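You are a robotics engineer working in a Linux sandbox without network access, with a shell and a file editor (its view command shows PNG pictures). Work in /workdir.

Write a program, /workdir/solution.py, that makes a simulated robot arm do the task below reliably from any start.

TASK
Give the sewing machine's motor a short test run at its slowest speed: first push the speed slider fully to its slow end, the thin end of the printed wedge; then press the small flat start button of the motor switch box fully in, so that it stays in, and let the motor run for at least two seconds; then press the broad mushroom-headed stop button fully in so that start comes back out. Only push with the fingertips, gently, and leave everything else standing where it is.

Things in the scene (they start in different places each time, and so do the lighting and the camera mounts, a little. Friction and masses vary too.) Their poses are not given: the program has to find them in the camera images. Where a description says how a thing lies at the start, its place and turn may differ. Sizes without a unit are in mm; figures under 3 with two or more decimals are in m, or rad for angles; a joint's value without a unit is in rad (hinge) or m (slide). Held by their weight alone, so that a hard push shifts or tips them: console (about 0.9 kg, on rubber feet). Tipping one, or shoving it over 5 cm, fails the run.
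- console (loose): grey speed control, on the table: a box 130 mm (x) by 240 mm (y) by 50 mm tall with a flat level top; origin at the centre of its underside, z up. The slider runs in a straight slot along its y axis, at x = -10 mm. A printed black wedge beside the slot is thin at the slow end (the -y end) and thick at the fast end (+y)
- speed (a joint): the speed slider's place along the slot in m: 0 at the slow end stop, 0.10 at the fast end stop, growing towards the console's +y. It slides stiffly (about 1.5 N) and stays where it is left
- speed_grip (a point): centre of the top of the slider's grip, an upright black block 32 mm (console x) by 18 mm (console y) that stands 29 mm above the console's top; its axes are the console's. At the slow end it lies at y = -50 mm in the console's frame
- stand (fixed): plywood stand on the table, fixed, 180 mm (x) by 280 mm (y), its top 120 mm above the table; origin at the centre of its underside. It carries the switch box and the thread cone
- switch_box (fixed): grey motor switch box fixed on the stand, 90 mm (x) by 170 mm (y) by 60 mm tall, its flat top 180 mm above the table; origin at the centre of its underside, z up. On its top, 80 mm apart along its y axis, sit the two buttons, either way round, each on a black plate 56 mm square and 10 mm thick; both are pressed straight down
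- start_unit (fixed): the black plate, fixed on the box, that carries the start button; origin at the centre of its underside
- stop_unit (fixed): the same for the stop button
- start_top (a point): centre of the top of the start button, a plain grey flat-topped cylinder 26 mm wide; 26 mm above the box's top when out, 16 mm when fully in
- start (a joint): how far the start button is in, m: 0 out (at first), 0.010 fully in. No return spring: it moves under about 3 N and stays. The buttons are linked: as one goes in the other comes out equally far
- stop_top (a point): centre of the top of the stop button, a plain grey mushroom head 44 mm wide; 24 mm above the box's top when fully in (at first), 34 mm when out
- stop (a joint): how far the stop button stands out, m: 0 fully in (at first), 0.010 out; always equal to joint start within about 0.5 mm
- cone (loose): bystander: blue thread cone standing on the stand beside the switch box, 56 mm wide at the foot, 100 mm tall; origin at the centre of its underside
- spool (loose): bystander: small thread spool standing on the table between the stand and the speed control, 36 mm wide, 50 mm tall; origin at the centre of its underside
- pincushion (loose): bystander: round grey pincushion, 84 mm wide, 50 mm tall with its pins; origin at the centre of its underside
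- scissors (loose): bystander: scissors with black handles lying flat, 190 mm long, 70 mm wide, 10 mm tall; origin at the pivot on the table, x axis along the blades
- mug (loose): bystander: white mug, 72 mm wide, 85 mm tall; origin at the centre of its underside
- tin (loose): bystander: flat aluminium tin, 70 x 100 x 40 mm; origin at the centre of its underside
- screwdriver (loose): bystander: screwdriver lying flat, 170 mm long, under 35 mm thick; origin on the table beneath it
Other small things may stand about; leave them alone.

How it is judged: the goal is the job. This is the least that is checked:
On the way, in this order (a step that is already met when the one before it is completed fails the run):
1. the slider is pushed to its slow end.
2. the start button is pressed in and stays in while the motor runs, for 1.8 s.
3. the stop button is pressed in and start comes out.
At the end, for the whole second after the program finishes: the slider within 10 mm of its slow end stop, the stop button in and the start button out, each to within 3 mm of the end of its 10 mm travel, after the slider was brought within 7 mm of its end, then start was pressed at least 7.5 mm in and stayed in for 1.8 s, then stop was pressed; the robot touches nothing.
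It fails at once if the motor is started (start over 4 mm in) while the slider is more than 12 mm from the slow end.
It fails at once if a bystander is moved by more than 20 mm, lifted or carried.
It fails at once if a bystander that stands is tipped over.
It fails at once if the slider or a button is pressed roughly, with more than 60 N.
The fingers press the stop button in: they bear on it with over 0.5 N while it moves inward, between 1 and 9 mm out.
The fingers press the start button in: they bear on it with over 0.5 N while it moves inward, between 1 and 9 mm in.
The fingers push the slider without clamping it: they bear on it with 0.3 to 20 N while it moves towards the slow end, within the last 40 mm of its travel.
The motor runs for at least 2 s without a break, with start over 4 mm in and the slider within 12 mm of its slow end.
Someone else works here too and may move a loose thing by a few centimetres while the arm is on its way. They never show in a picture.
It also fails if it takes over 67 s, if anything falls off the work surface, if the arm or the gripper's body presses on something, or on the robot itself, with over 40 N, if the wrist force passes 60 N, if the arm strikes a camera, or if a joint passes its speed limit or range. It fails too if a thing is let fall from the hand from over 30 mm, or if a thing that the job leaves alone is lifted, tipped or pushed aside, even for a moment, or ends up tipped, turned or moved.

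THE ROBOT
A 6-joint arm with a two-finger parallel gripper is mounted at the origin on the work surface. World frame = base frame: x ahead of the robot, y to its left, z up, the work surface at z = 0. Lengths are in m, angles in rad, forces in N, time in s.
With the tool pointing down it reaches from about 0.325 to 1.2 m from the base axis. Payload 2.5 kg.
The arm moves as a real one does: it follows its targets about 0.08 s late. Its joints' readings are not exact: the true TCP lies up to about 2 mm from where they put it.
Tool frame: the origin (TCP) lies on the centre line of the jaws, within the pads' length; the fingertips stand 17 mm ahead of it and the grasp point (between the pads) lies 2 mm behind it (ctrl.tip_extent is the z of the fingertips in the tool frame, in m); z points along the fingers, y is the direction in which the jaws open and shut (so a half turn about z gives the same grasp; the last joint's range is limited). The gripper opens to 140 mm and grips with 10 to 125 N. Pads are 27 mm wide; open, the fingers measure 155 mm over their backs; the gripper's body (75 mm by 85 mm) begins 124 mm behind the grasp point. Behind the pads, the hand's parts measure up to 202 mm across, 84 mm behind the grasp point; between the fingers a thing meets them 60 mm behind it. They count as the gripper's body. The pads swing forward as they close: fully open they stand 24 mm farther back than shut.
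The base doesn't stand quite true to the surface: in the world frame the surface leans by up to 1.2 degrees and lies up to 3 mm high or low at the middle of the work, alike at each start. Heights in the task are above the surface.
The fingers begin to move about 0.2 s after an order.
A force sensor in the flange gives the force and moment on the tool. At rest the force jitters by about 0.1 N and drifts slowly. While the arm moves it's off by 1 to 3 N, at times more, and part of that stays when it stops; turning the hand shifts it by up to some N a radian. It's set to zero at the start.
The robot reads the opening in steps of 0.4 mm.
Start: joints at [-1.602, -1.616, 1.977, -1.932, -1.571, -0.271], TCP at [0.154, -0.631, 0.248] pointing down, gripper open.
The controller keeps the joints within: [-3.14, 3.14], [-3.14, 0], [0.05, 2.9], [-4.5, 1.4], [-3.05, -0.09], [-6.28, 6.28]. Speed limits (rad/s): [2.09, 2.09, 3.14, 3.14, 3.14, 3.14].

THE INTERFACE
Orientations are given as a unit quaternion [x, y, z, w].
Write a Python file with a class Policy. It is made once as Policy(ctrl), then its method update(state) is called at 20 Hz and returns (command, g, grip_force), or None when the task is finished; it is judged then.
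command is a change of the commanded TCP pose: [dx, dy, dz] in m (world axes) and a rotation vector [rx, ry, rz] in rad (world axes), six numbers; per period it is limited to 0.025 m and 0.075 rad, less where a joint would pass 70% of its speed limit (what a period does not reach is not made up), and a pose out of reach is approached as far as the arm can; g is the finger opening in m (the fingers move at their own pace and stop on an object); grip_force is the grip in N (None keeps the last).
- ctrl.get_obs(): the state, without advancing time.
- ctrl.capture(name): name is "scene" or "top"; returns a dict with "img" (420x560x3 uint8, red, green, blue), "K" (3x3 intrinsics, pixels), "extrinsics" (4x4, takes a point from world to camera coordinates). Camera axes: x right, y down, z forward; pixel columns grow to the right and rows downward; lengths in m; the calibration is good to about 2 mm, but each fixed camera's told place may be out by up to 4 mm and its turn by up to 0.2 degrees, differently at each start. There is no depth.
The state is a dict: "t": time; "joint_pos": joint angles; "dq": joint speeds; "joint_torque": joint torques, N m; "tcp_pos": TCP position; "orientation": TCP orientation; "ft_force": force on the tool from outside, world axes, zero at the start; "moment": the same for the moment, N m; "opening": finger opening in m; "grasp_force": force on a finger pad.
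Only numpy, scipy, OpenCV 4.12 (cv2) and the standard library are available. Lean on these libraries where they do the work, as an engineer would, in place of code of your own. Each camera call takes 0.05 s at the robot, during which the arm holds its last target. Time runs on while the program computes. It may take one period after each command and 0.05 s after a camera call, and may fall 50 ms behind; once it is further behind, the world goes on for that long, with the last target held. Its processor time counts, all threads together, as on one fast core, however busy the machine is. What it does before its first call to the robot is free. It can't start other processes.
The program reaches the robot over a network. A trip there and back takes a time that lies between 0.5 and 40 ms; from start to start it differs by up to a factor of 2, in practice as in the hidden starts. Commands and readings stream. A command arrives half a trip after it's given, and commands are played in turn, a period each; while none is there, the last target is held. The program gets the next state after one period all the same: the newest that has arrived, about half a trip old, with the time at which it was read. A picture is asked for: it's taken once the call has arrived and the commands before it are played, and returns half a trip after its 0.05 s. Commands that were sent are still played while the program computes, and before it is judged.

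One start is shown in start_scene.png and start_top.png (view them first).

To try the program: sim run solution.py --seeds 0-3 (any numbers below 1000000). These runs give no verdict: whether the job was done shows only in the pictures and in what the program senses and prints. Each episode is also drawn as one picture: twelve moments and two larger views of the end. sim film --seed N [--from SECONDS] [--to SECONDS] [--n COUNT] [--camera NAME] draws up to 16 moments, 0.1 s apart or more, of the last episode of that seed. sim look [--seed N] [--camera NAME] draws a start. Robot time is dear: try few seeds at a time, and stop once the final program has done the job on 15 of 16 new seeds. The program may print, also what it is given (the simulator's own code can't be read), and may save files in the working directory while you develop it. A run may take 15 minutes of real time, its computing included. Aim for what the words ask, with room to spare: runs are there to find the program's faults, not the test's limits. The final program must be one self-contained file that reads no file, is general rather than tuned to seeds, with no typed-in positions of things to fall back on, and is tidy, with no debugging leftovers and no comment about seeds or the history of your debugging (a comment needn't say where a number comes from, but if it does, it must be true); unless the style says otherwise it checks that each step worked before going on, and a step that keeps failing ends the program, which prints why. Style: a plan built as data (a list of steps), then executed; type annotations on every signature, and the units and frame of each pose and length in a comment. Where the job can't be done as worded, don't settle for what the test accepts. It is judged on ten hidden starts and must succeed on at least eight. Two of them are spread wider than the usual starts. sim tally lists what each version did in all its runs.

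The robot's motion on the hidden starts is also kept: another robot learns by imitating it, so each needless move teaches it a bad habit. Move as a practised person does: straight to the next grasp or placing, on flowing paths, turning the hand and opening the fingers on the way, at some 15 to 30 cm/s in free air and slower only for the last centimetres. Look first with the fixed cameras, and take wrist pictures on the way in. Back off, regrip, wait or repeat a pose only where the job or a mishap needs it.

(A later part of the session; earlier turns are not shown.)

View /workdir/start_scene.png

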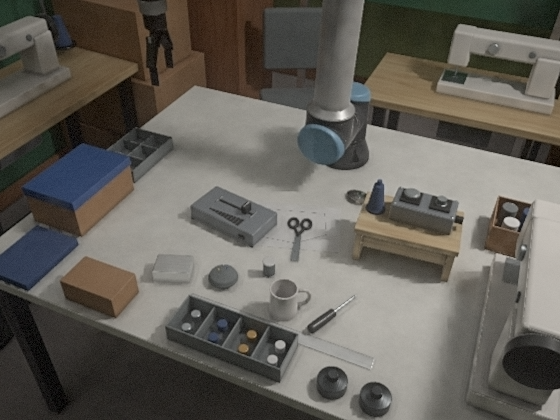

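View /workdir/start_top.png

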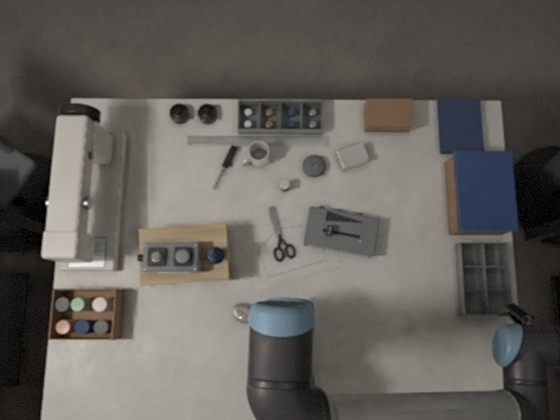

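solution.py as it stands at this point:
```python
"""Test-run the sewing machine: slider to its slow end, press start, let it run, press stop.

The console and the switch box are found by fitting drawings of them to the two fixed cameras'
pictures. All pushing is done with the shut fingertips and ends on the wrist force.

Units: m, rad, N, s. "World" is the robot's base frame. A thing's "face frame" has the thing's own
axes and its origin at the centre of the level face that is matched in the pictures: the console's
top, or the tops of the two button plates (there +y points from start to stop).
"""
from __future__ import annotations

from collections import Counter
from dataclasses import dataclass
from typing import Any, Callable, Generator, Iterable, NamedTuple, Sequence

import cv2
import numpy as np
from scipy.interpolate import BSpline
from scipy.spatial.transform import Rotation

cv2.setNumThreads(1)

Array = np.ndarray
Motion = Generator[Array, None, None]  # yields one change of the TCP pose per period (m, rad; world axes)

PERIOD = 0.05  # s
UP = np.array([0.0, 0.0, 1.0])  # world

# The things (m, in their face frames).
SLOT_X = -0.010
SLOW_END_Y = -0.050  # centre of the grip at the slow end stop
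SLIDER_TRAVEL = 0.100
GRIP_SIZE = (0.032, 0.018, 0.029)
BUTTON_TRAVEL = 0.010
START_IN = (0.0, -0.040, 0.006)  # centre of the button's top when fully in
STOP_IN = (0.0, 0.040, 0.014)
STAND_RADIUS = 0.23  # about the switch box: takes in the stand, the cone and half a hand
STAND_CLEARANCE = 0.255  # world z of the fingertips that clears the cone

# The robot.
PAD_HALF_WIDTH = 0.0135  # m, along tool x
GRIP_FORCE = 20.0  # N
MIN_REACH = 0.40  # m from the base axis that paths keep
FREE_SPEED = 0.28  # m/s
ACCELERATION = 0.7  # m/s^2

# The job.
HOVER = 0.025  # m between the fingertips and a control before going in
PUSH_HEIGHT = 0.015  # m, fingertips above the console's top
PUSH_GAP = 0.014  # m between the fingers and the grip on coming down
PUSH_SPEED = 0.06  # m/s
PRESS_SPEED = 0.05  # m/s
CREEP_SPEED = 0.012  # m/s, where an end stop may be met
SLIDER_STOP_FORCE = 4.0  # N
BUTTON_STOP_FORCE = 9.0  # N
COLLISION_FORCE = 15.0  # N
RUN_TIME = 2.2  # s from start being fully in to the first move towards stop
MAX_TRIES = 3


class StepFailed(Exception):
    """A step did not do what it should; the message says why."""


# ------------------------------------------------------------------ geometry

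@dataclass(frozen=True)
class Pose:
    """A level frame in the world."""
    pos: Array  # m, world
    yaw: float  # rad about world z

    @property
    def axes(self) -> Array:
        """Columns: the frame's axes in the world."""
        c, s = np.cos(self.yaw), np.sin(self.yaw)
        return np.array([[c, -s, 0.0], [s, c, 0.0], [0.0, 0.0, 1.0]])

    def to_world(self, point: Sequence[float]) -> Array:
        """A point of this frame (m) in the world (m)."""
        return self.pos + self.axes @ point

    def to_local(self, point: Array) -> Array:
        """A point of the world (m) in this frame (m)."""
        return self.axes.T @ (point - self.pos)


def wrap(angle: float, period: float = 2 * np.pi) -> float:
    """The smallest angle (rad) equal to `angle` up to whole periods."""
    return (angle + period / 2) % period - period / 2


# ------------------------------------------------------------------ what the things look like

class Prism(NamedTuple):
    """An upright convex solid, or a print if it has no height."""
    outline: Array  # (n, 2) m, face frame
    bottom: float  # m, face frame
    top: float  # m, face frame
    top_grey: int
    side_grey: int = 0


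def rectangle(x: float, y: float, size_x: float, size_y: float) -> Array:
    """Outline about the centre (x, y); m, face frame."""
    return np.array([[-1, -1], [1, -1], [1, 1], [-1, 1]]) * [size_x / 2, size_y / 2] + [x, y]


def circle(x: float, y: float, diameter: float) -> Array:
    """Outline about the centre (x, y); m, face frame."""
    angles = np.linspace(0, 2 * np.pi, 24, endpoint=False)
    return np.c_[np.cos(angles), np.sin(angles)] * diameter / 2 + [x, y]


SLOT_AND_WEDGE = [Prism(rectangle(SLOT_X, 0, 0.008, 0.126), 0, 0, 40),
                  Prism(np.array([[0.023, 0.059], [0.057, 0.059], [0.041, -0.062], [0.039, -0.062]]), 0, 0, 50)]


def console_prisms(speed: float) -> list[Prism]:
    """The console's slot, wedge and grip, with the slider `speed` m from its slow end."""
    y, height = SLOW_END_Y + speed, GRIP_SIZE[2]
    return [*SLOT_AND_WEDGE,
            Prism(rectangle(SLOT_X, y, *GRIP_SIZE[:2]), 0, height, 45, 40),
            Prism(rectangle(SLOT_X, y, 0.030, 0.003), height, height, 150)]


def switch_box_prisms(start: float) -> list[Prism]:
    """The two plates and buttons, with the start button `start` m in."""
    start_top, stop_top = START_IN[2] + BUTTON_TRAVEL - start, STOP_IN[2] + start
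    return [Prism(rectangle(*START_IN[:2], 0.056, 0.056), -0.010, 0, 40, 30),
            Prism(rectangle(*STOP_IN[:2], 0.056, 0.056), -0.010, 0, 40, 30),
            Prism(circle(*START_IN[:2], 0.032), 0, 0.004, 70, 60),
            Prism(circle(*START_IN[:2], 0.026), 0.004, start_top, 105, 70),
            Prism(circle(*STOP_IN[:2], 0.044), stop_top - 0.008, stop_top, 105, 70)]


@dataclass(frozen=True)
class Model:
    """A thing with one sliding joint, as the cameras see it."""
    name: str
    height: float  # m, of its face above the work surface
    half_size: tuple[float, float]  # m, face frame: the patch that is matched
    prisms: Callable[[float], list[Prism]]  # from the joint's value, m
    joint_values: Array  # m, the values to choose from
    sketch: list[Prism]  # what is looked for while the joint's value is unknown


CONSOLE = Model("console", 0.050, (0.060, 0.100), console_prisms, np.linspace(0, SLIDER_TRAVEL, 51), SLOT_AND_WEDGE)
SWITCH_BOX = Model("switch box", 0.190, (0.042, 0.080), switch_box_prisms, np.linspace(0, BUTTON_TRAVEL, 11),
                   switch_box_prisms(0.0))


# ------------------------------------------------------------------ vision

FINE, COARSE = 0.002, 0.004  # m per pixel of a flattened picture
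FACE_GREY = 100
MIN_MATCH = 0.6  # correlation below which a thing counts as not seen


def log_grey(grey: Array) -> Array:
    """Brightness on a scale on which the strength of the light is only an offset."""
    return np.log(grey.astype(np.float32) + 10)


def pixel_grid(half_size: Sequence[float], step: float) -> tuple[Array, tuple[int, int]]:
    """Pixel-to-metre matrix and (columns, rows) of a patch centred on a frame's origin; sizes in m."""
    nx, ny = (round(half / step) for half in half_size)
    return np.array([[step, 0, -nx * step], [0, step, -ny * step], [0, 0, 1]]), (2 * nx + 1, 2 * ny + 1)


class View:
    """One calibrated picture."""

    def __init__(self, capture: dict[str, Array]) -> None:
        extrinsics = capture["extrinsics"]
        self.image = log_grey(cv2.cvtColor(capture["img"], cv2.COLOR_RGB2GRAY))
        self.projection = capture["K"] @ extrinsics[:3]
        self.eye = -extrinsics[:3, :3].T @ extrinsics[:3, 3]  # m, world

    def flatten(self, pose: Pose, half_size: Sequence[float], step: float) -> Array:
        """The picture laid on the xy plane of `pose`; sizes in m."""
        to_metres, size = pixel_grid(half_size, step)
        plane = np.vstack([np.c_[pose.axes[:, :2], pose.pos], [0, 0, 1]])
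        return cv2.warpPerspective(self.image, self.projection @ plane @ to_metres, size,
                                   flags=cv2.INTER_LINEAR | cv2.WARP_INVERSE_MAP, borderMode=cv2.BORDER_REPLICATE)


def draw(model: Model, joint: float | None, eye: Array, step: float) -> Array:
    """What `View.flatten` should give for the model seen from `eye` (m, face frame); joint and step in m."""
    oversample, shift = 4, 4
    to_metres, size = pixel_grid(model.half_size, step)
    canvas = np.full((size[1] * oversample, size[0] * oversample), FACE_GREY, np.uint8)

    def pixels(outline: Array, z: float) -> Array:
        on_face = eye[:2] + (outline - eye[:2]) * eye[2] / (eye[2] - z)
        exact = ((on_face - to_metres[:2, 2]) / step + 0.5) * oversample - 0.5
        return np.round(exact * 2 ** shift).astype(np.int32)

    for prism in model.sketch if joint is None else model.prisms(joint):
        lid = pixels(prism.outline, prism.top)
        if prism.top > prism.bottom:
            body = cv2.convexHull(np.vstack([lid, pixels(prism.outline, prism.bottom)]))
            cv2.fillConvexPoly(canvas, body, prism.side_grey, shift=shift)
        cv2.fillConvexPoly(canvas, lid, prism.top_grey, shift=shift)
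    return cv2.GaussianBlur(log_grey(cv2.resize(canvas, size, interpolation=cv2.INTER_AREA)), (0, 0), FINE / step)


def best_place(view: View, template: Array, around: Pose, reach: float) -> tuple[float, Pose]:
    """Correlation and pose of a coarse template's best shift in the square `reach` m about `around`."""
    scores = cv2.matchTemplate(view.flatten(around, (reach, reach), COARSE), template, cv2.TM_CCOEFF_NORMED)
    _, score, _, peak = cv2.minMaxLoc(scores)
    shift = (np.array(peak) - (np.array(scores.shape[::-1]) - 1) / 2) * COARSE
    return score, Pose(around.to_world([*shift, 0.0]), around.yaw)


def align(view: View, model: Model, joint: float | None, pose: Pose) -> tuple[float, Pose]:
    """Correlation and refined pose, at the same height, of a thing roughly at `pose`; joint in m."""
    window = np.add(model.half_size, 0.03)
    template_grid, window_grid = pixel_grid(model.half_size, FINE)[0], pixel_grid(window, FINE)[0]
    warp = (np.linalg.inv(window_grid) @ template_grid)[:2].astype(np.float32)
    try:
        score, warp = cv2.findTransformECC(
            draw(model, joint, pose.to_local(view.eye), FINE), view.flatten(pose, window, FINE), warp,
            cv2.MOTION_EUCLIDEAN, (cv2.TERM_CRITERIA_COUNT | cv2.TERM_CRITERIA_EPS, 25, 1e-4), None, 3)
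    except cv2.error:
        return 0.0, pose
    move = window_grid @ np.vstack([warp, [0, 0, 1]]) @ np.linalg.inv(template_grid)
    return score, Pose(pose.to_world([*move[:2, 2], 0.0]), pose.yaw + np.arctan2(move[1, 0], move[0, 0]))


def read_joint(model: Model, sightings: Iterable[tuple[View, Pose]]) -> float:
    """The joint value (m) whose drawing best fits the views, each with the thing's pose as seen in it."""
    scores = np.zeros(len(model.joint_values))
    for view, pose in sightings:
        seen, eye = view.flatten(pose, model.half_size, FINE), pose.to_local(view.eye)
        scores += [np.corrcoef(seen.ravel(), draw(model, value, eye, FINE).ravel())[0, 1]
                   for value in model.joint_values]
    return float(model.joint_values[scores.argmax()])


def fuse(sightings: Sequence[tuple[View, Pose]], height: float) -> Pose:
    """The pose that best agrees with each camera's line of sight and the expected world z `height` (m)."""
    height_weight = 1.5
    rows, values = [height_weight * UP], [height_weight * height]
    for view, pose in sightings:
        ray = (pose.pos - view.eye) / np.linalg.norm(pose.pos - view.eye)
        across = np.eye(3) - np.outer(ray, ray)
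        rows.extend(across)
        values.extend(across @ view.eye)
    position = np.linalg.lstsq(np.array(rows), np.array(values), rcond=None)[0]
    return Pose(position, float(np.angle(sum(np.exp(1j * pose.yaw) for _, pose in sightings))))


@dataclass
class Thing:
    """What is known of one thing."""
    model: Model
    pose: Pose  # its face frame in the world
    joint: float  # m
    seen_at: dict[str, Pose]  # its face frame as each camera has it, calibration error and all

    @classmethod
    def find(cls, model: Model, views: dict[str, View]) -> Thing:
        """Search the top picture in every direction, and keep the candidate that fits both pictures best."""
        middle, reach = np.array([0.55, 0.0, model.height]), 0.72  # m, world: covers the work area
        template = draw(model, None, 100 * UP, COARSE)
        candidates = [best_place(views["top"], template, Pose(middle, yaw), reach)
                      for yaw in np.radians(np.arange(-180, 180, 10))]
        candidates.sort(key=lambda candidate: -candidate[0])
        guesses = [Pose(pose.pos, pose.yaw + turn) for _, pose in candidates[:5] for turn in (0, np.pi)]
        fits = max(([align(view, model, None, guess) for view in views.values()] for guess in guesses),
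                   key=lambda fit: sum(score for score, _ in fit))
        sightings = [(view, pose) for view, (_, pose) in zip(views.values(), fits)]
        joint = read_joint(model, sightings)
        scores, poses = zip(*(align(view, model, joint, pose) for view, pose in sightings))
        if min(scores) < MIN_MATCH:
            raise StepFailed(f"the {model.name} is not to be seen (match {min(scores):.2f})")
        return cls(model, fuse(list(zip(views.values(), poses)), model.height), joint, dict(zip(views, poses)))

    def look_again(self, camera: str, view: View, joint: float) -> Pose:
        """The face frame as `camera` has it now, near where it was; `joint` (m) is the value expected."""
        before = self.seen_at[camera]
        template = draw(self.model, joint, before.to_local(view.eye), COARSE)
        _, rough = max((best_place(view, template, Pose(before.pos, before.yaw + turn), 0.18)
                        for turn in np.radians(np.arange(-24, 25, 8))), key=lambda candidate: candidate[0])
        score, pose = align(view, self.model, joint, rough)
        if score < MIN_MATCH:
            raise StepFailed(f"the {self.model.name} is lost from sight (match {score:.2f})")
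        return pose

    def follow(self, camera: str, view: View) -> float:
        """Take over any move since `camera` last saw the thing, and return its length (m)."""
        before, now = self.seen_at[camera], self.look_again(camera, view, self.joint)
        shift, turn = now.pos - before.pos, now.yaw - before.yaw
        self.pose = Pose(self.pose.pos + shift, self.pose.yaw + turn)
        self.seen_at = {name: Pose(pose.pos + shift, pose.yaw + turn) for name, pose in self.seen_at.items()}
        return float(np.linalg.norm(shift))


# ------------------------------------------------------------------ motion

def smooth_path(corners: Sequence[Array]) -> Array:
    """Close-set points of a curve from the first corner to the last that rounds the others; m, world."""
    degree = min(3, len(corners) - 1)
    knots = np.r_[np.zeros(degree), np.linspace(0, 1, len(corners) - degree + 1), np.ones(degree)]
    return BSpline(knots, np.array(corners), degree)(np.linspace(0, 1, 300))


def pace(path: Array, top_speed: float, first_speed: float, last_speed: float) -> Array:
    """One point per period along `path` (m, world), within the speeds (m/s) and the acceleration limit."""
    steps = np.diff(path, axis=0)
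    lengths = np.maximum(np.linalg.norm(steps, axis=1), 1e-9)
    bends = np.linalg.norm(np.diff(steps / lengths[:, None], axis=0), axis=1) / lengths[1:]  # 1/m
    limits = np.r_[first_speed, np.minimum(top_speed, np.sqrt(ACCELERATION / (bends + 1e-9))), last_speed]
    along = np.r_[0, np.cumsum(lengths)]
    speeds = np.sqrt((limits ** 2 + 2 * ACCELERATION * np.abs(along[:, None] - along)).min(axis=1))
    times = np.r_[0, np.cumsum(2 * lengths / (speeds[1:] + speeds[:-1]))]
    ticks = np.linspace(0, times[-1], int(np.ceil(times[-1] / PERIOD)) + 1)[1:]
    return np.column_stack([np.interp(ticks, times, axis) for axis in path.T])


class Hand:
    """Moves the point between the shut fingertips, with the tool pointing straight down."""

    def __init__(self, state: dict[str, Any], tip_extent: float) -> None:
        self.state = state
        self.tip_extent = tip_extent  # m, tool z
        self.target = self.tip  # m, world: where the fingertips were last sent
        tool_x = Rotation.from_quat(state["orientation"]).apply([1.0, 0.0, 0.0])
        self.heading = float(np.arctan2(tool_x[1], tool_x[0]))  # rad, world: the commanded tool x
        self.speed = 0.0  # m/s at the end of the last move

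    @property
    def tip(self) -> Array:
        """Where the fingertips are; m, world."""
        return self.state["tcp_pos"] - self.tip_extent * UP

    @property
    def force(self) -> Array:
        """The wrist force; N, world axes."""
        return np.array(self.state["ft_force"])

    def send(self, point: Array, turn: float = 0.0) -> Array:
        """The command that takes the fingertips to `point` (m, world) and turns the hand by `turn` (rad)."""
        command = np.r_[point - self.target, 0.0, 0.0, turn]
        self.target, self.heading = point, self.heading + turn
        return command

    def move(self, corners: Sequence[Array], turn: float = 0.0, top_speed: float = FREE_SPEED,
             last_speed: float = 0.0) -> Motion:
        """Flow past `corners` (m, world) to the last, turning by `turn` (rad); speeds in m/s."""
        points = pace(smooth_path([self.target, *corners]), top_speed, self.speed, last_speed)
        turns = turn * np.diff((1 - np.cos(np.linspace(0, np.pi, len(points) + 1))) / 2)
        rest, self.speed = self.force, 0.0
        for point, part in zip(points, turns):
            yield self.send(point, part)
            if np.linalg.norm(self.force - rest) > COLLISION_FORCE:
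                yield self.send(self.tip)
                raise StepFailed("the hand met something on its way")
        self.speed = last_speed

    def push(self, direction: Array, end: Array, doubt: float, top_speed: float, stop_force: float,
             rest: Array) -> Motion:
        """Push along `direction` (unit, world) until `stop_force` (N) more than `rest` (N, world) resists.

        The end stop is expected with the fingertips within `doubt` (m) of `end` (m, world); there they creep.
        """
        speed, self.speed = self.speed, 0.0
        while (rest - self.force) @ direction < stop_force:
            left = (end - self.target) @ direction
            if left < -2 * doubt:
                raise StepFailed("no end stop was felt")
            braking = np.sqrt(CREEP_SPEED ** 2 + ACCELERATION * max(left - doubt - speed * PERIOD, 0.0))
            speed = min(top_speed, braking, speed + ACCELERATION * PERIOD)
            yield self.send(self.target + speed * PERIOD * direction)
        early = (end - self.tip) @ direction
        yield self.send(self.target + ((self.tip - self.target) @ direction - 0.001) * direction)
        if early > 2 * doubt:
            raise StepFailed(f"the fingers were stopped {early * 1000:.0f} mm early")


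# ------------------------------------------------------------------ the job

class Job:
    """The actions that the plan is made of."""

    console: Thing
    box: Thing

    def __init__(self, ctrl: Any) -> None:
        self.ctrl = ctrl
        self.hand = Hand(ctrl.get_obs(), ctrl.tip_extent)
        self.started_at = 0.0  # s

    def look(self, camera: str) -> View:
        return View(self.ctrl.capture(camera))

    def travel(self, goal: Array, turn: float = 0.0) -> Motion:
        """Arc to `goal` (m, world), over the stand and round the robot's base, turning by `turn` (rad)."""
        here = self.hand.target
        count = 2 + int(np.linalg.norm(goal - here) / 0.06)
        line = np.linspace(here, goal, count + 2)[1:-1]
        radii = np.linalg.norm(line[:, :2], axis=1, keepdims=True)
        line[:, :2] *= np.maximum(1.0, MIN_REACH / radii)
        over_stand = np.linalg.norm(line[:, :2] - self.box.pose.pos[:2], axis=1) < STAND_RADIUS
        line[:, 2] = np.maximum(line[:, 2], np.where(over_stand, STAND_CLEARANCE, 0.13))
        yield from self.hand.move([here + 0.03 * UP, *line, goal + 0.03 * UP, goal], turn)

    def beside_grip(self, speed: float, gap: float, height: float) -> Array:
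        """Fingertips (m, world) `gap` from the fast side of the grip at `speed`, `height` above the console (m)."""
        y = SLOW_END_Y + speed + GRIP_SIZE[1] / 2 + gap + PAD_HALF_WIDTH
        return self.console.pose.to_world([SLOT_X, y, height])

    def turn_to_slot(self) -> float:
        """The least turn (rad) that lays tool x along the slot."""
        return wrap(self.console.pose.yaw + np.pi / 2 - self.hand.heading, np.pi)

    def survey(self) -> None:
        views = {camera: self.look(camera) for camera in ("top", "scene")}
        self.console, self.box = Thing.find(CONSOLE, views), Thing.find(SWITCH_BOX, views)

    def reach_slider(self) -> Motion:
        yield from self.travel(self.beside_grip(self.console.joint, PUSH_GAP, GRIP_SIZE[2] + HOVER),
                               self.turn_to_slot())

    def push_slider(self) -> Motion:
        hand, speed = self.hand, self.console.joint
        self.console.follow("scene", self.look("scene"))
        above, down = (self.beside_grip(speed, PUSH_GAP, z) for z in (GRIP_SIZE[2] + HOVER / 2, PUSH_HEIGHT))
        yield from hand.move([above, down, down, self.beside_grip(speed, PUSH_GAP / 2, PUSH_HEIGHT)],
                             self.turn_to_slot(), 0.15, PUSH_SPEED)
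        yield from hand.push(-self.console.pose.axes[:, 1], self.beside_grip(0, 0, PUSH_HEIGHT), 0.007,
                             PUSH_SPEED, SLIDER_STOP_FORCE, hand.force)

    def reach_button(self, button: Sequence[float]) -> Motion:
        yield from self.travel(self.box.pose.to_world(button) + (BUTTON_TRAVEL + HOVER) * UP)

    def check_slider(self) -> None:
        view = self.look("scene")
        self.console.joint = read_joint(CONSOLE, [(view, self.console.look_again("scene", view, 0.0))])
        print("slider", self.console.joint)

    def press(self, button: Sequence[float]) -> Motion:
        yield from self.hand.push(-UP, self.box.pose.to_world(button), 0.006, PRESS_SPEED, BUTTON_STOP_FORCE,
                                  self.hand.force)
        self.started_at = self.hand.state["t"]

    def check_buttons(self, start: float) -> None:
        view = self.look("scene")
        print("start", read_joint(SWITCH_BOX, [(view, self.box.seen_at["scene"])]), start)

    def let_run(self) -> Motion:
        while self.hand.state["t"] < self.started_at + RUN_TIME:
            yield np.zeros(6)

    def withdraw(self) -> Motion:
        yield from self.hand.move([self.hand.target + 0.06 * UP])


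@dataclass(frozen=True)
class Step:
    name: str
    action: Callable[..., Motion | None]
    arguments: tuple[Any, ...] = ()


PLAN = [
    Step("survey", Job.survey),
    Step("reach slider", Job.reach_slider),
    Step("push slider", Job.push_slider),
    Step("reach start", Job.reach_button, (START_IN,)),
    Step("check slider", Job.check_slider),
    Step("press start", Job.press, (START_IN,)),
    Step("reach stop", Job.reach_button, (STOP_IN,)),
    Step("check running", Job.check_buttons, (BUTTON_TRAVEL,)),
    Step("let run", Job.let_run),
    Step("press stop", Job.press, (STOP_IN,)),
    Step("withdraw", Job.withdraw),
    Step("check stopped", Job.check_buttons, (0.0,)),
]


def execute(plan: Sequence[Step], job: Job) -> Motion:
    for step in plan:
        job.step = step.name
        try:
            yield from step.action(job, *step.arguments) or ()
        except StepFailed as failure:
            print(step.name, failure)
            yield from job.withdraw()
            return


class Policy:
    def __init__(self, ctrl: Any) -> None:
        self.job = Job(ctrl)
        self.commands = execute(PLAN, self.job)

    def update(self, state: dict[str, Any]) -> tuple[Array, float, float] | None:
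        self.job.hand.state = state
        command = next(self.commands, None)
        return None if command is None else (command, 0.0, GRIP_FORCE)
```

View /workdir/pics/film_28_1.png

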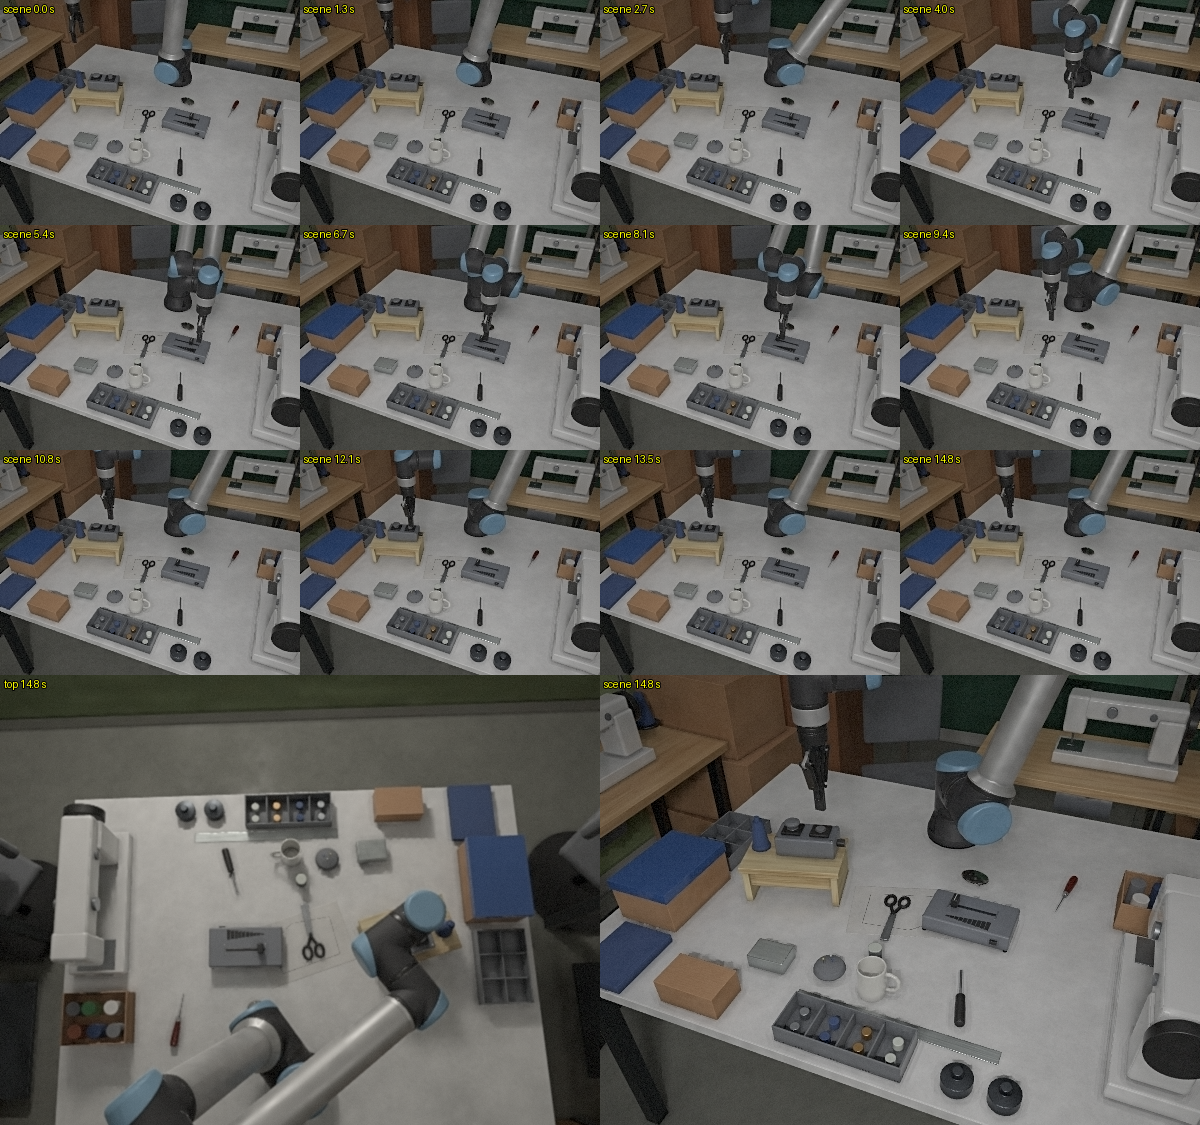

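```bash
cd /workdir; python3 - <<'E'
s=open('solution.py').read()

a=s.index('# The things (m'); b=s.index('class StepFailed')
s=s[:a]+'''# The things (m, in their face frames).
SLOT_X = -0.010
SLOW_END_Y = -0.050  # centre of the grip at the slow end stop
SLIDER_TRAVEL = 0.100
GRIP_SIZE = (0.032, 0.018, 0.029)
BUTTON_TRAVEL = 0.010
START_IN = (0.0, -0.040, 0.006)  # centre of the button's top when fully in
STOP_IN = (0.0, 0.040, 0.014)

# Moving through free air.
FREE_SPEED = 0.28  # m/s
NEAR_SPEED = 0.12  # m/s, on the last centimetres to a control
ACCELERATION = 0.7  # m/s^2
TURN_SPEED = 1.2  # rad/s
MIN_REACH = 0.40  # m from the base axis that paths keep
HOP_RANGE = 0.16  # m; a move this short stays over the same thing
TABLE_CLEARANCE = 0.130  # m, world z of the fingertips that clears the things on the table
STAND_CLEARANCE = 0.255  # m, world z of the fingertips that clears the cone on the stand
STAND_RADIUS = 0.22  # m about the switch box within which that holds
COLLISION_FORCE = 15.0  # N at the wrist

# Touching.
PAD_HALF_WIDTH = 0.0135  # m, along tool x
GRIP_FORCE = 20.0  # N
TOUCH_FORCE = 0.25  # N on a pad
BLOCKED_FORCE = 10.0  # N at the wrist, against the push
SEEK_SPEED = 0.012  # m/s, where an end stop may be near and nothing has been touched yet
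SIGHT_ERROR = 0.004  # m, usual error of a place known only from the pictures
RELEASE = 0.002  # m that the fingers ease back from an end stop

# The job.
HOVER = 0.022  # m between the fingertips and the top of a control before going in
PUSH_HEIGHT = 0.015  # m, fingertips above the console's top
PUSH_GAP = 0.014  # m between the fingers and the grip on coming down
CONSOLE_STILL = 0.004  # m; a console that has moved less is where it was
SLIDER_TOLERANCE = 0.005  # m from the slow end, as read in a picture
BUTTON_TOLERANCE = 0.004  # m from the end of its travel, as read in a picture
RUN_TIME = 2.0  # s from start being fully in to the first move down on stop
MAX_TRIES = 4


class Feel(NamedTuple):
    """How one kind of control is pushed to its end stop."""
    speed: float  # m/s along the stroke
    creep_speed: float  # m/s on meeting the end stop
    creep_length: float  # m before the expected end stop
    drag: float  # N on a pad, roughly, while the control moves
    rise: float  # N on a pad above the drag that tells the end stop
    slack: float  # m by which the end stop may miss its expected place


SLIDER_FEEL = Feel(speed=0.06, creep_speed=0.008, creep_length=0.002, drag=0.9, rise=0.45, slack=0.008)
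BUTTON_FEEL = Feel(speed=0.03, creep_speed=0.004, creep_length=0.001, drag=1.5, rise=1.0, slack=0.003)


'''+s[b:]

a=s.index('    def look_again'); b=s.index('# ------------------------------------------------------------------ motion')
s=s[:a]+'''    def follow(self, camera: str, view: View) -> None:
        """Find the thing again near where `camera` had it, and take over its move and its joint's value."""
        before = self.seen_at[camera]
        template = draw(self.model, None, before.to_local(view.eye), COARSE)
        _, now = max((best_place(view, template, Pose(before.pos, before.yaw + turn), 0.18)
                      for turn in np.radians(np.arange(-24, 25, 8))), key=lambda candidate: candidate[0])
        _, now = align(view, self.model, None, now)
        joint = read_joint(self.model, [(view, now)])
        score, now = align(view, self.model, joint, now)
        print("follow", camera, round(score, 2), joint, np.round((now.pos - before.pos) * 1e3, 1), round(np.degrees(now.yaw - before.yaw), 1))  # DEV
        if score < MIN_MATCH:
            raise StepFailed(f"the {self.model.name} is lost from sight (match {score:.2f})")
        shift, turn = now.pos - before.pos, now.yaw - before.yaw
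        self.pose, self.joint = Pose(self.pose.pos + shift, self.pose.yaw + turn), joint
        self.seen_at = {name: Pose(pose.pos + shift, pose.yaw + turn) for name, pose in self.seen_at.items()}


'''+s[b:]

s=s.replace('''def pace(path: Array, top_speed: float, first_speed: float, last_speed: float) -> Array:
    """One point per period along `path` (m, world), within the speeds (m/s) and the acceleration limit."""''','''def pace(path: Array, top_speed: float, last_speed: float, least_time: float) -> Array:
    """One point per period along `path` (m, world), starting from rest; speeds in m/s, time in s."""''')
s=s.replace("np.r_[first_speed,","np.r_[0.0,").replace("int(np.ceil(times[-1] / PERIOD)) + 1","int(np.ceil(max(times[-1], least_time) / PERIOD)) + 1")

a=s.index('    def move(self'); 
s=s[:a]+'''    def move(self, corners: Sequence[Array], turn: float = 0.0, top_speed: float = FREE_SPEED,
             last_speed: float = 0.0) -> Motion:
        """Flow past `corners` (m, world) to the last, turning by `turn` (rad); speeds in m/s."""
        least_time = abs(turn) * np.pi / 2 / TURN_SPEED
        points = pace(smooth_path([self.target, *corners]), top_speed, last_speed, least_time)
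        turns = turn * np.diff((1 - np.cos(np.linspace(0, np.pi, len(points) + 1))) / 2)
        setting_out = self.tip
        for point, part in zip(points, turns):
            yield self.send(point, part)
            has_left = np.linalg.norm(self.tip - setting_out) > RELEASE
            if has_left and np.linalg.norm(self.force) > COLLISION_FORCE:
                yield from self.ease_back(self.target - self.tip)
                raise StepFailed("the hand met something on its way")

    def ease_back(self, direction: Array) -> Motion:
        """Take the load off after pushing along `direction` (world)."""
        goal = self.tip - RELEASE * direction / np.linalg.norm(direction)
        periods = int(np.ceil(np.linalg.norm(goal - self.target) / MAX_STEP))
        for point in np.linspace(self.target, goal, periods + 1)[1:]:
            yield self.send(point)

    def push(self, direction: Array, end: Array, stroke: float, feel: Feel) -> Motion:
        """Carry on along `direction` (unit, world), touch a control and drive it `stroke` m to its end stop.

        The pictures put the fingertips at `end` (m, world) there; the first touch tells it more exactly.
        """
        rest_force, rest_pad = self.force, self.state["grasp_force"]
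        speed, drags = feel.speed, [feel.drag]
        seen_end = stop_at = end @ direction  # m along `direction`, as are `reached`, `previous` and `sent`
        reached, touched = self.tip @ direction, False
        while True:
            previous, reached, sent = reached, self.tip @ direction, self.target @ direction
            pad = self.state["grasp_force"] - rest_pad
            if pad > np.median(drags) + feel.rise or (rest_force - self.force) @ direction > BLOCKED_FORCE:
                break
            if pad > TOUCH_FORCE:
                drags.append(pad)
                if not touched:
                    touched, stop_at = True, (previous + reached) / 2 + stroke
            if reached > stop_at + (feel.slack if touched else 2 * SIGHT_ERROR):
                raise StepFailed("no end stop was felt" if touched else "the fingers touched nothing")
            slow, margin = (feel.creep_speed, feel.creep_length) if touched else (SEEK_SPEED, SIGHT_ERROR)
            room = max(stop_at - margin - sent, 0.0)
            speed = min(feel.speed, speed + ACCELERATION * PERIOD, max(slow, room / (2 * PERIOD)))
            yield self.send(self.target + speed * PERIOD * direction)
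        print(f"push vs touch {(reached - stop_at) * 1e3:.1f} vs seen {(reached - seen_end) * 1e3:.1f} drag {np.median(drags):.2f} max {max(drags):.2f} pad {pad:.2f} tip {np.round(self.tip * 1e3)}")  # DEV
        yield from self.ease_back(direction)
        if stop_at - reached > (feel.slack if touched else 2 * SIGHT_ERROR):
            raise StepFailed(f"the fingers were stopped {(stop_at - reached) * 1000:.0f} mm early")


# ------------------------------------------------------------------ the job

class Job:
    """The actions and checks that the plan is made of."""

    console: Thing
    box: Thing

    def __init__(self, ctrl: Any) -> None:
        self.ctrl = ctrl
        self.hand = Hand(ctrl.get_obs(), ctrl.tip_extent)
        self.pressed_at = 0.0  # s, when a button last went fully in

    def look(self, camera: str) -> View:
        return View(self.ctrl.capture(camera))

    def look_at_console(self) -> None:
        """Bring the console's pose and slider up to date, from above if the side view is blocked."""
        try:
            self.console.follow("scene", self.look("scene"))
        except StepFailed:
            self.console.follow("top", self.look("top"))

    def travel(self, goal: Array, turn: float = 0.0) -> Motion:
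        """Arc to `goal` (m, world), over the stand and round the robot's base, turning by `turn` (rad)."""
        here = self.hand.target
        distance = np.linalg.norm((goal - here)[:2])
        if distance < HOP_RANGE:
            rise = [np.r_[here[:2], goal[2]]] if goal[2] > here[2] + RELEASE else []
            yield from self.hand.move([*rise, goal], turn)
            return
        on_a_thing = here[2] < TABLE_CLEARANCE or self.over_stand(here)
        lift = [here + 0.015 * UP, here + 0.045 * UP] if on_a_thing else [here]
        line = np.linspace(lift[-1], np.r_[goal[:2], max(goal[2] + 0.02, TABLE_CLEARANCE)], 3 + int(distance / 0.07))
        line[1:-1, :2] *= np.maximum(1.0, MIN_REACH / np.linalg.norm(line[1:-1, :2], axis=1, keepdims=True))
        heights = {0: line[0, 2], len(line) - 1: line[-1, 2]}
        heights.update({i: STAND_CLEARANCE for i, point in enumerate(line) if self.over_stand(point)})
        line[:, 2] = np.interp(np.arange(len(line)), *zip(*sorted(heights.items())))
        yield from self.hand.move([*lift[:-1], *line[0 if on_a_thing else 1:], goal], turn)

    def over_stand(self, point: Array) -> bool:
        """Whether fingertips at `point` (m, world) have to clear the things on the stand."""
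        return bool(np.linalg.norm((point - self.box.pose.pos)[:2]) < STAND_RADIUS)

    def beside_grip(self, slider: float, gap: float, height: float) -> Array:
        """Fingertips (m, world) `gap` from the fast side of the grip at `slider`, `height` over the console (m)."""
        y = SLOW_END_Y + slider + GRIP_SIZE[1] / 2 + gap + PAD_HALF_WIDTH
        return self.console.pose.to_world([SLOT_X, y, height])

    def above_slider(self) -> Array:
        """Fingertips (m, world) over the place where they come down beside the grip."""
        return self.beside_grip(self.console.joint, PUSH_GAP, GRIP_SIZE[2] + HOVER)

    def survey(self) -> None:
        views = {camera: self.look(camera) for camera in ("top", "scene")}
        self.console, self.box = Thing.find(CONSOLE, views), Thing.find(SWITCH_BOX, views)

    def reach_slider(self) -> Motion:
        """Go above the slider, laying tool x along the slot."""
        turn = wrap(self.console.pose.yaw + np.pi / 2 - self.hand.heading, np.pi)
        yield from self.travel(self.above_slider(), turn)

    def check_console_stayed(self) -> None:
        self.look_at_console()
        moved = np.linalg.norm(self.above_slider() - self.hand.target)
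        if moved > CONSOLE_STILL:
            raise StepFailed(f"the slider's grip has moved by {moved * 1000:.0f} mm")

    def push_slider(self) -> Motion:
        slider = self.console.joint
        down, near = (self.beside_grip(slider, gap, PUSH_HEIGHT) for gap in (PUSH_GAP, PUSH_GAP / 2))
        yield from self.hand.move([down + 0.02 * UP, down, near], 0.0, NEAR_SPEED, SLIDER_FEEL.speed)
        end = self.beside_grip(0.0, 0.0, PUSH_HEIGHT)
        yield from self.hand.push(-self.console.pose.axes[:, 1], end, slider, SLIDER_FEEL)

    def check_slider_slow(self) -> None:
        self.look_at_console()
        if self.console.joint > SLIDER_TOLERANCE:
            raise StepFailed(f"the slider is {self.console.joint * 1000:.0f} mm from its slow end")

    def reach_button(self, button: Sequence[float]) -> Motion:
        """Go above the button whose top is at `button` (m, face frame) when it is in."""
        yield from self.travel(self.box.pose.to_world(button) + (BUTTON_TRAVEL + HOVER) * UP)

    def press(self, button: Sequence[float]) -> Motion:
        """Press the button whose top is at `button` (m, face frame) when it is in."""
        end = self.box.pose.to_world(button)
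        yield from self.hand.move([end + (BUTTON_TRAVEL + SIGHT_ERROR) * UP], 0.0, NEAR_SPEED, BUTTON_FEEL.speed)
        yield from self.hand.push(-UP, end, BUTTON_TRAVEL, BUTTON_FEEL)
        self.pressed_at = self.hand.state["t"]

    def check_start_button(self, depth: float) -> None:
        """See that the start button is `depth` m in."""
        seen = read_joint(SWITCH_BOX, [(self.look("scene"), self.box.seen_at["scene"])])
        print("start seen", seen, depth)  # DEV
        if abs(seen - depth) > BUTTON_TOLERANCE:
            raise StepFailed(f"the start button is {seen * 1000:.0f} mm in, not {depth * 1000:.0f} mm")

    def let_run(self) -> Motion:
        while self.hand.state["t"] < self.pressed_at + RUN_TIME:
            yield np.zeros(6)

    def withdraw(self) -> Motion:
        yield from self.hand.move([self.hand.target + 0.045 * UP])


# ------------------------------------------------------------------ the plan

@dataclass(frozen=True)
class Step:
    """One line of the plan."""
    name: str
    action: Callable[..., Motion | None]  # a method of Job; raises StepFailed
    arguments: tuple[Any, ...] = ()
    retry_from: str | None = None  # the step to go back to when this one fails; None ends the program


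PLAN = [
    Step("survey", Job.survey, retry_from="survey"),
    Step("reach slider", Job.reach_slider),
    Step("check console stayed", Job.check_console_stayed, retry_from="reach slider"),
    Step("push slider", Job.push_slider, retry_from="reach slider"),
    Step("reach start", Job.reach_button, (START_IN,)),
    Step("check slider slow", Job.check_slider_slow, retry_from="reach slider"),
    Step("press start", Job.press, (START_IN,), retry_from="reach start"),
    Step("reach stop", Job.reach_button, (STOP_IN,)),
    Step("check motor runs", Job.check_start_button, (BUTTON_TRAVEL,), retry_from="reach start"),
    Step("let motor run", Job.let_run),
    Step("press stop", Job.press, (STOP_IN,), retry_from="reach stop"),
    Step("withdraw", Job.withdraw),
    Step("check motor stopped", Job.check_start_button, (0.0,), retry_from="reach stop"),
]


def execute(plan: Sequence[Step], job: Job) -> Motion:
    """Carry out the plan, going back where a step fails and giving up where it keeps failing."""
    names = [step.name for step in plan]
    failures: Counter[str] = Counter()
    index = 0
    while index < len(plan):
        step = plan[index]
        try:
            yield from step.action(job, *step.arguments) or ()
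            index += 1
        except StepFailed as failure:
            failures[step.name] += 1
            if step.retry_from is None or failures[step.name] >= MAX_TRIES:
                print(f"Giving up at '{step.name}': {failure}.")
                yield from job.withdraw()
                return
            print(f"'{step.name}': {failure}; going back to '{step.retry_from}'.")
            index = names.index(step.retry_from)
    print("Done: slider at its slow end, motor run and stopped.")


class Policy:
    """Runs the plan, one command per period, with the fingers shut throughout."""

    def __init__(self, ctrl: Any) -> None:
        self.job = Job(ctrl)
        self.commands = execute(PLAN, self.job)

    def update(self, state: dict[str, Any]) -> tuple[Array, float, float] | None:
        self.job.hand.state = state
        command = next(self.commands, None)
        return None if command is None else (command, 0.0, GRIP_FORCE)
'''
s=s.replace("        self.speed = 0.0  # m/s at the end of the last move\n","")
s=s.replace("PERIOD = 0.05  # s\n","PERIOD = 0.05  # s\nMAX_STEP = 0.024  # m, the longest command given in one period\n")
open('solution.py','w').write(s)
E
cat solution.py dev/hook.py > dev/run.py; sim run dev/run.py --seeds 1-4
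```

```text
seed 1: ran (22.95 s, 0.33 s of it while the program computed)
  peaks (forces smoothed over 0.04 s; joint_speed as a share of its limit): {'wrist_N': 23.23, 'joint_speed': 0.33}
  printed:
    follow scene 0.94 0.074 [ 0.1 -1.6  0. ] 0.2
    push vs touch -1.9 vs seen 3.6 drag 0.93 max 0.93 pad 2.26 tip [419. 150.  63.]
    follow scene 0.94 0.0 [0.2 0.4 0. ] 0.1
    push vs touch 0.8 vs seen 1.6 drag 1.33 max 1.53 pad 3.68 tip [ 404. -275.  193.]
    start seen 0.004 0.01
    'check motor runs': the start button is 4 mm in, not 10 mm; going back to 'reach start'.
    follow scene 0.94 0.0 [ 0. -0.  0.] -0.0
    push vs touch 1.7 vs seen 1.7 drag 1.50 max 1.50 pad 4.78 tip [ 404. -275.  192.]
    start seen 0.003 0.01
    'check motor runs': the start button is 3 mm in, not 10 mm; going back to 'reach start'.
    follow scene 0.95 0.0 [ 0. -0.  0.] 0.0
    push vs touch 1.7 vs seen 1.7 drag 1.50 max 1.50 pad 4.78 tip [ 404. -275.  192.]
    start seen 0.004 0.01
    'check motor runs': the start button is 4 mm in, not 10 mm; going back to 'reach start'.
    follow scene 0.95 0.0 [-0.   0.1  0. ] -0.0
    push vs touch 1.7 vs seen 1.7 drag 1.50 max 1.50 pad 4.78 tip [ 404. -275.  192.]
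    start seen 0.004 0.01
    Giving up at 'check motor runs': the start button is 4 mm in, not 10 mm.
    log 7767554120474
seed 2: ran (19.61 s, 0.27 s of it while the program computed)
  peaks (forces smoothed over 0.04 s; joint_speed as a share of its limit): {'wrist_N': 10.11, 'joint_speed': 0.36}
  printed:
    follow scene 0.72 0.07200000000000001 [0.6 0.7 0. ] 1.1
    'push slider': no end stop was felt; going back to 'reach slider'.
    follow scene 0.67 0.004 [-6.1 -6.5  0. ] -0.4
    'check console stayed': the slider's grip has moved by 77 mm; going back to 'reach slider'.
    follow scene 0.91 0.002 [-0.2  0.3  0. ] -0.8
    push vs touch 6.6 vs seen 6.6 drag 0.90 max 0.90 pad 1.70 tip [ 376. -309.   64.]
    follow scene 0.93 0.004 [-0.8 -1.4  0. ] 1.2
    push vs touch -0.5 vs seen 0.5 drag 1.44 max 1.52 pad 2.58 tip [618. 201. 196.]
    start seen 0.01 0.01
    push vs touch 0.4 vs seen 1.4 drag 1.33 max 1.52 pad 3.70 tip [571. 137. 203.]
    start seen 0.0 0.0
    Done: slider at its slow end, motor run and stopped.
    log 7766452579048
seed 3: ran (20.32 s, 0.29 s of it while the program computed)
  peaks (forces smoothed over 0.04 s; joint_speed as a share of its limit): {'wrist_N': 8.15, 'joint_speed': 0.31}
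  printed:
    follow scene 0.77 0.094 [-0.8 -0.8  0. ] 0.8
    'push slider': no end stop was felt; going back to 'reach slider'.
    follow scene 0.71 0.006 [ -7.2 -10.2   0. ] 1.3
    'check console stayed': the slider's grip has moved by 101 mm; going back to 'reach slider'.
    follow scene 0.72 0.008 [-1.5 -0.4  0. ] 0.1
    push vs touch -6.9 vs seen -6.9 drag 0.90 max 0.90 pad 2.55 tip [578. 111.  65.]
    follow scene 0.89 0.004 [0.4 0.2 0. ] -0.2
    push vs touch -0.2 vs seen 2.5 drag 1.42 max 1.54 pad 2.89 tip [ 405. -309.  193.]
    start seen 0.01 0.01
    push vs touch -0.4 vs seen 2.3 drag 1.42 max 1.53 pad 3.01 tip [ 435. -235.  201.]
    start seen 0.0 0.0
    Done: slider at its slow end, motor run and stopped.
    log 7766038930755
seed 4: ran (15.66 s, 0.28 s of it while the program computed)
  peaks (forces smoothed over 0.04 s; joint_speed as a share of its limit): {'wrist_N': 7.83, 'joint_speed': 0.27}
  printed:
    follow scene 0.9 0.056 [ 0.4 -0.1  0. ] 0.4
    push vs touch 0.8 vs seen -2.7 drag 0.93 max 0.93 pad 1.70 tip [ 505. -198.   64.]
    follow scene 0.91 0.002 [-0.6 -1.9  0. ] 0.4
    push vs touch 0.2 vs seen 1.0 drag 1.34 max 1.53 pad 2.72 tip [591. 395. 195.]
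    start seen 0.01 0.01
    push vs touch 0.6 vs seen 1.5 drag 1.33 max 1.54 pad 2.51 tip [569. 318. 203.]
    start seen 0.0 0.0
    Done: slider at its slow end, motor run and stopped.
    log 7760139931130
seed 1 drawn, picture: /workdir/pics/film_32_1.png
seed 2 drawn, picture: /workdir/pics/film_32_2.png
seed 3 drawn, picture: /workdir/pics/film_32_3.png
seed 4 drawn, picture: /workdir/pics/film_32_4.png
4 run
```

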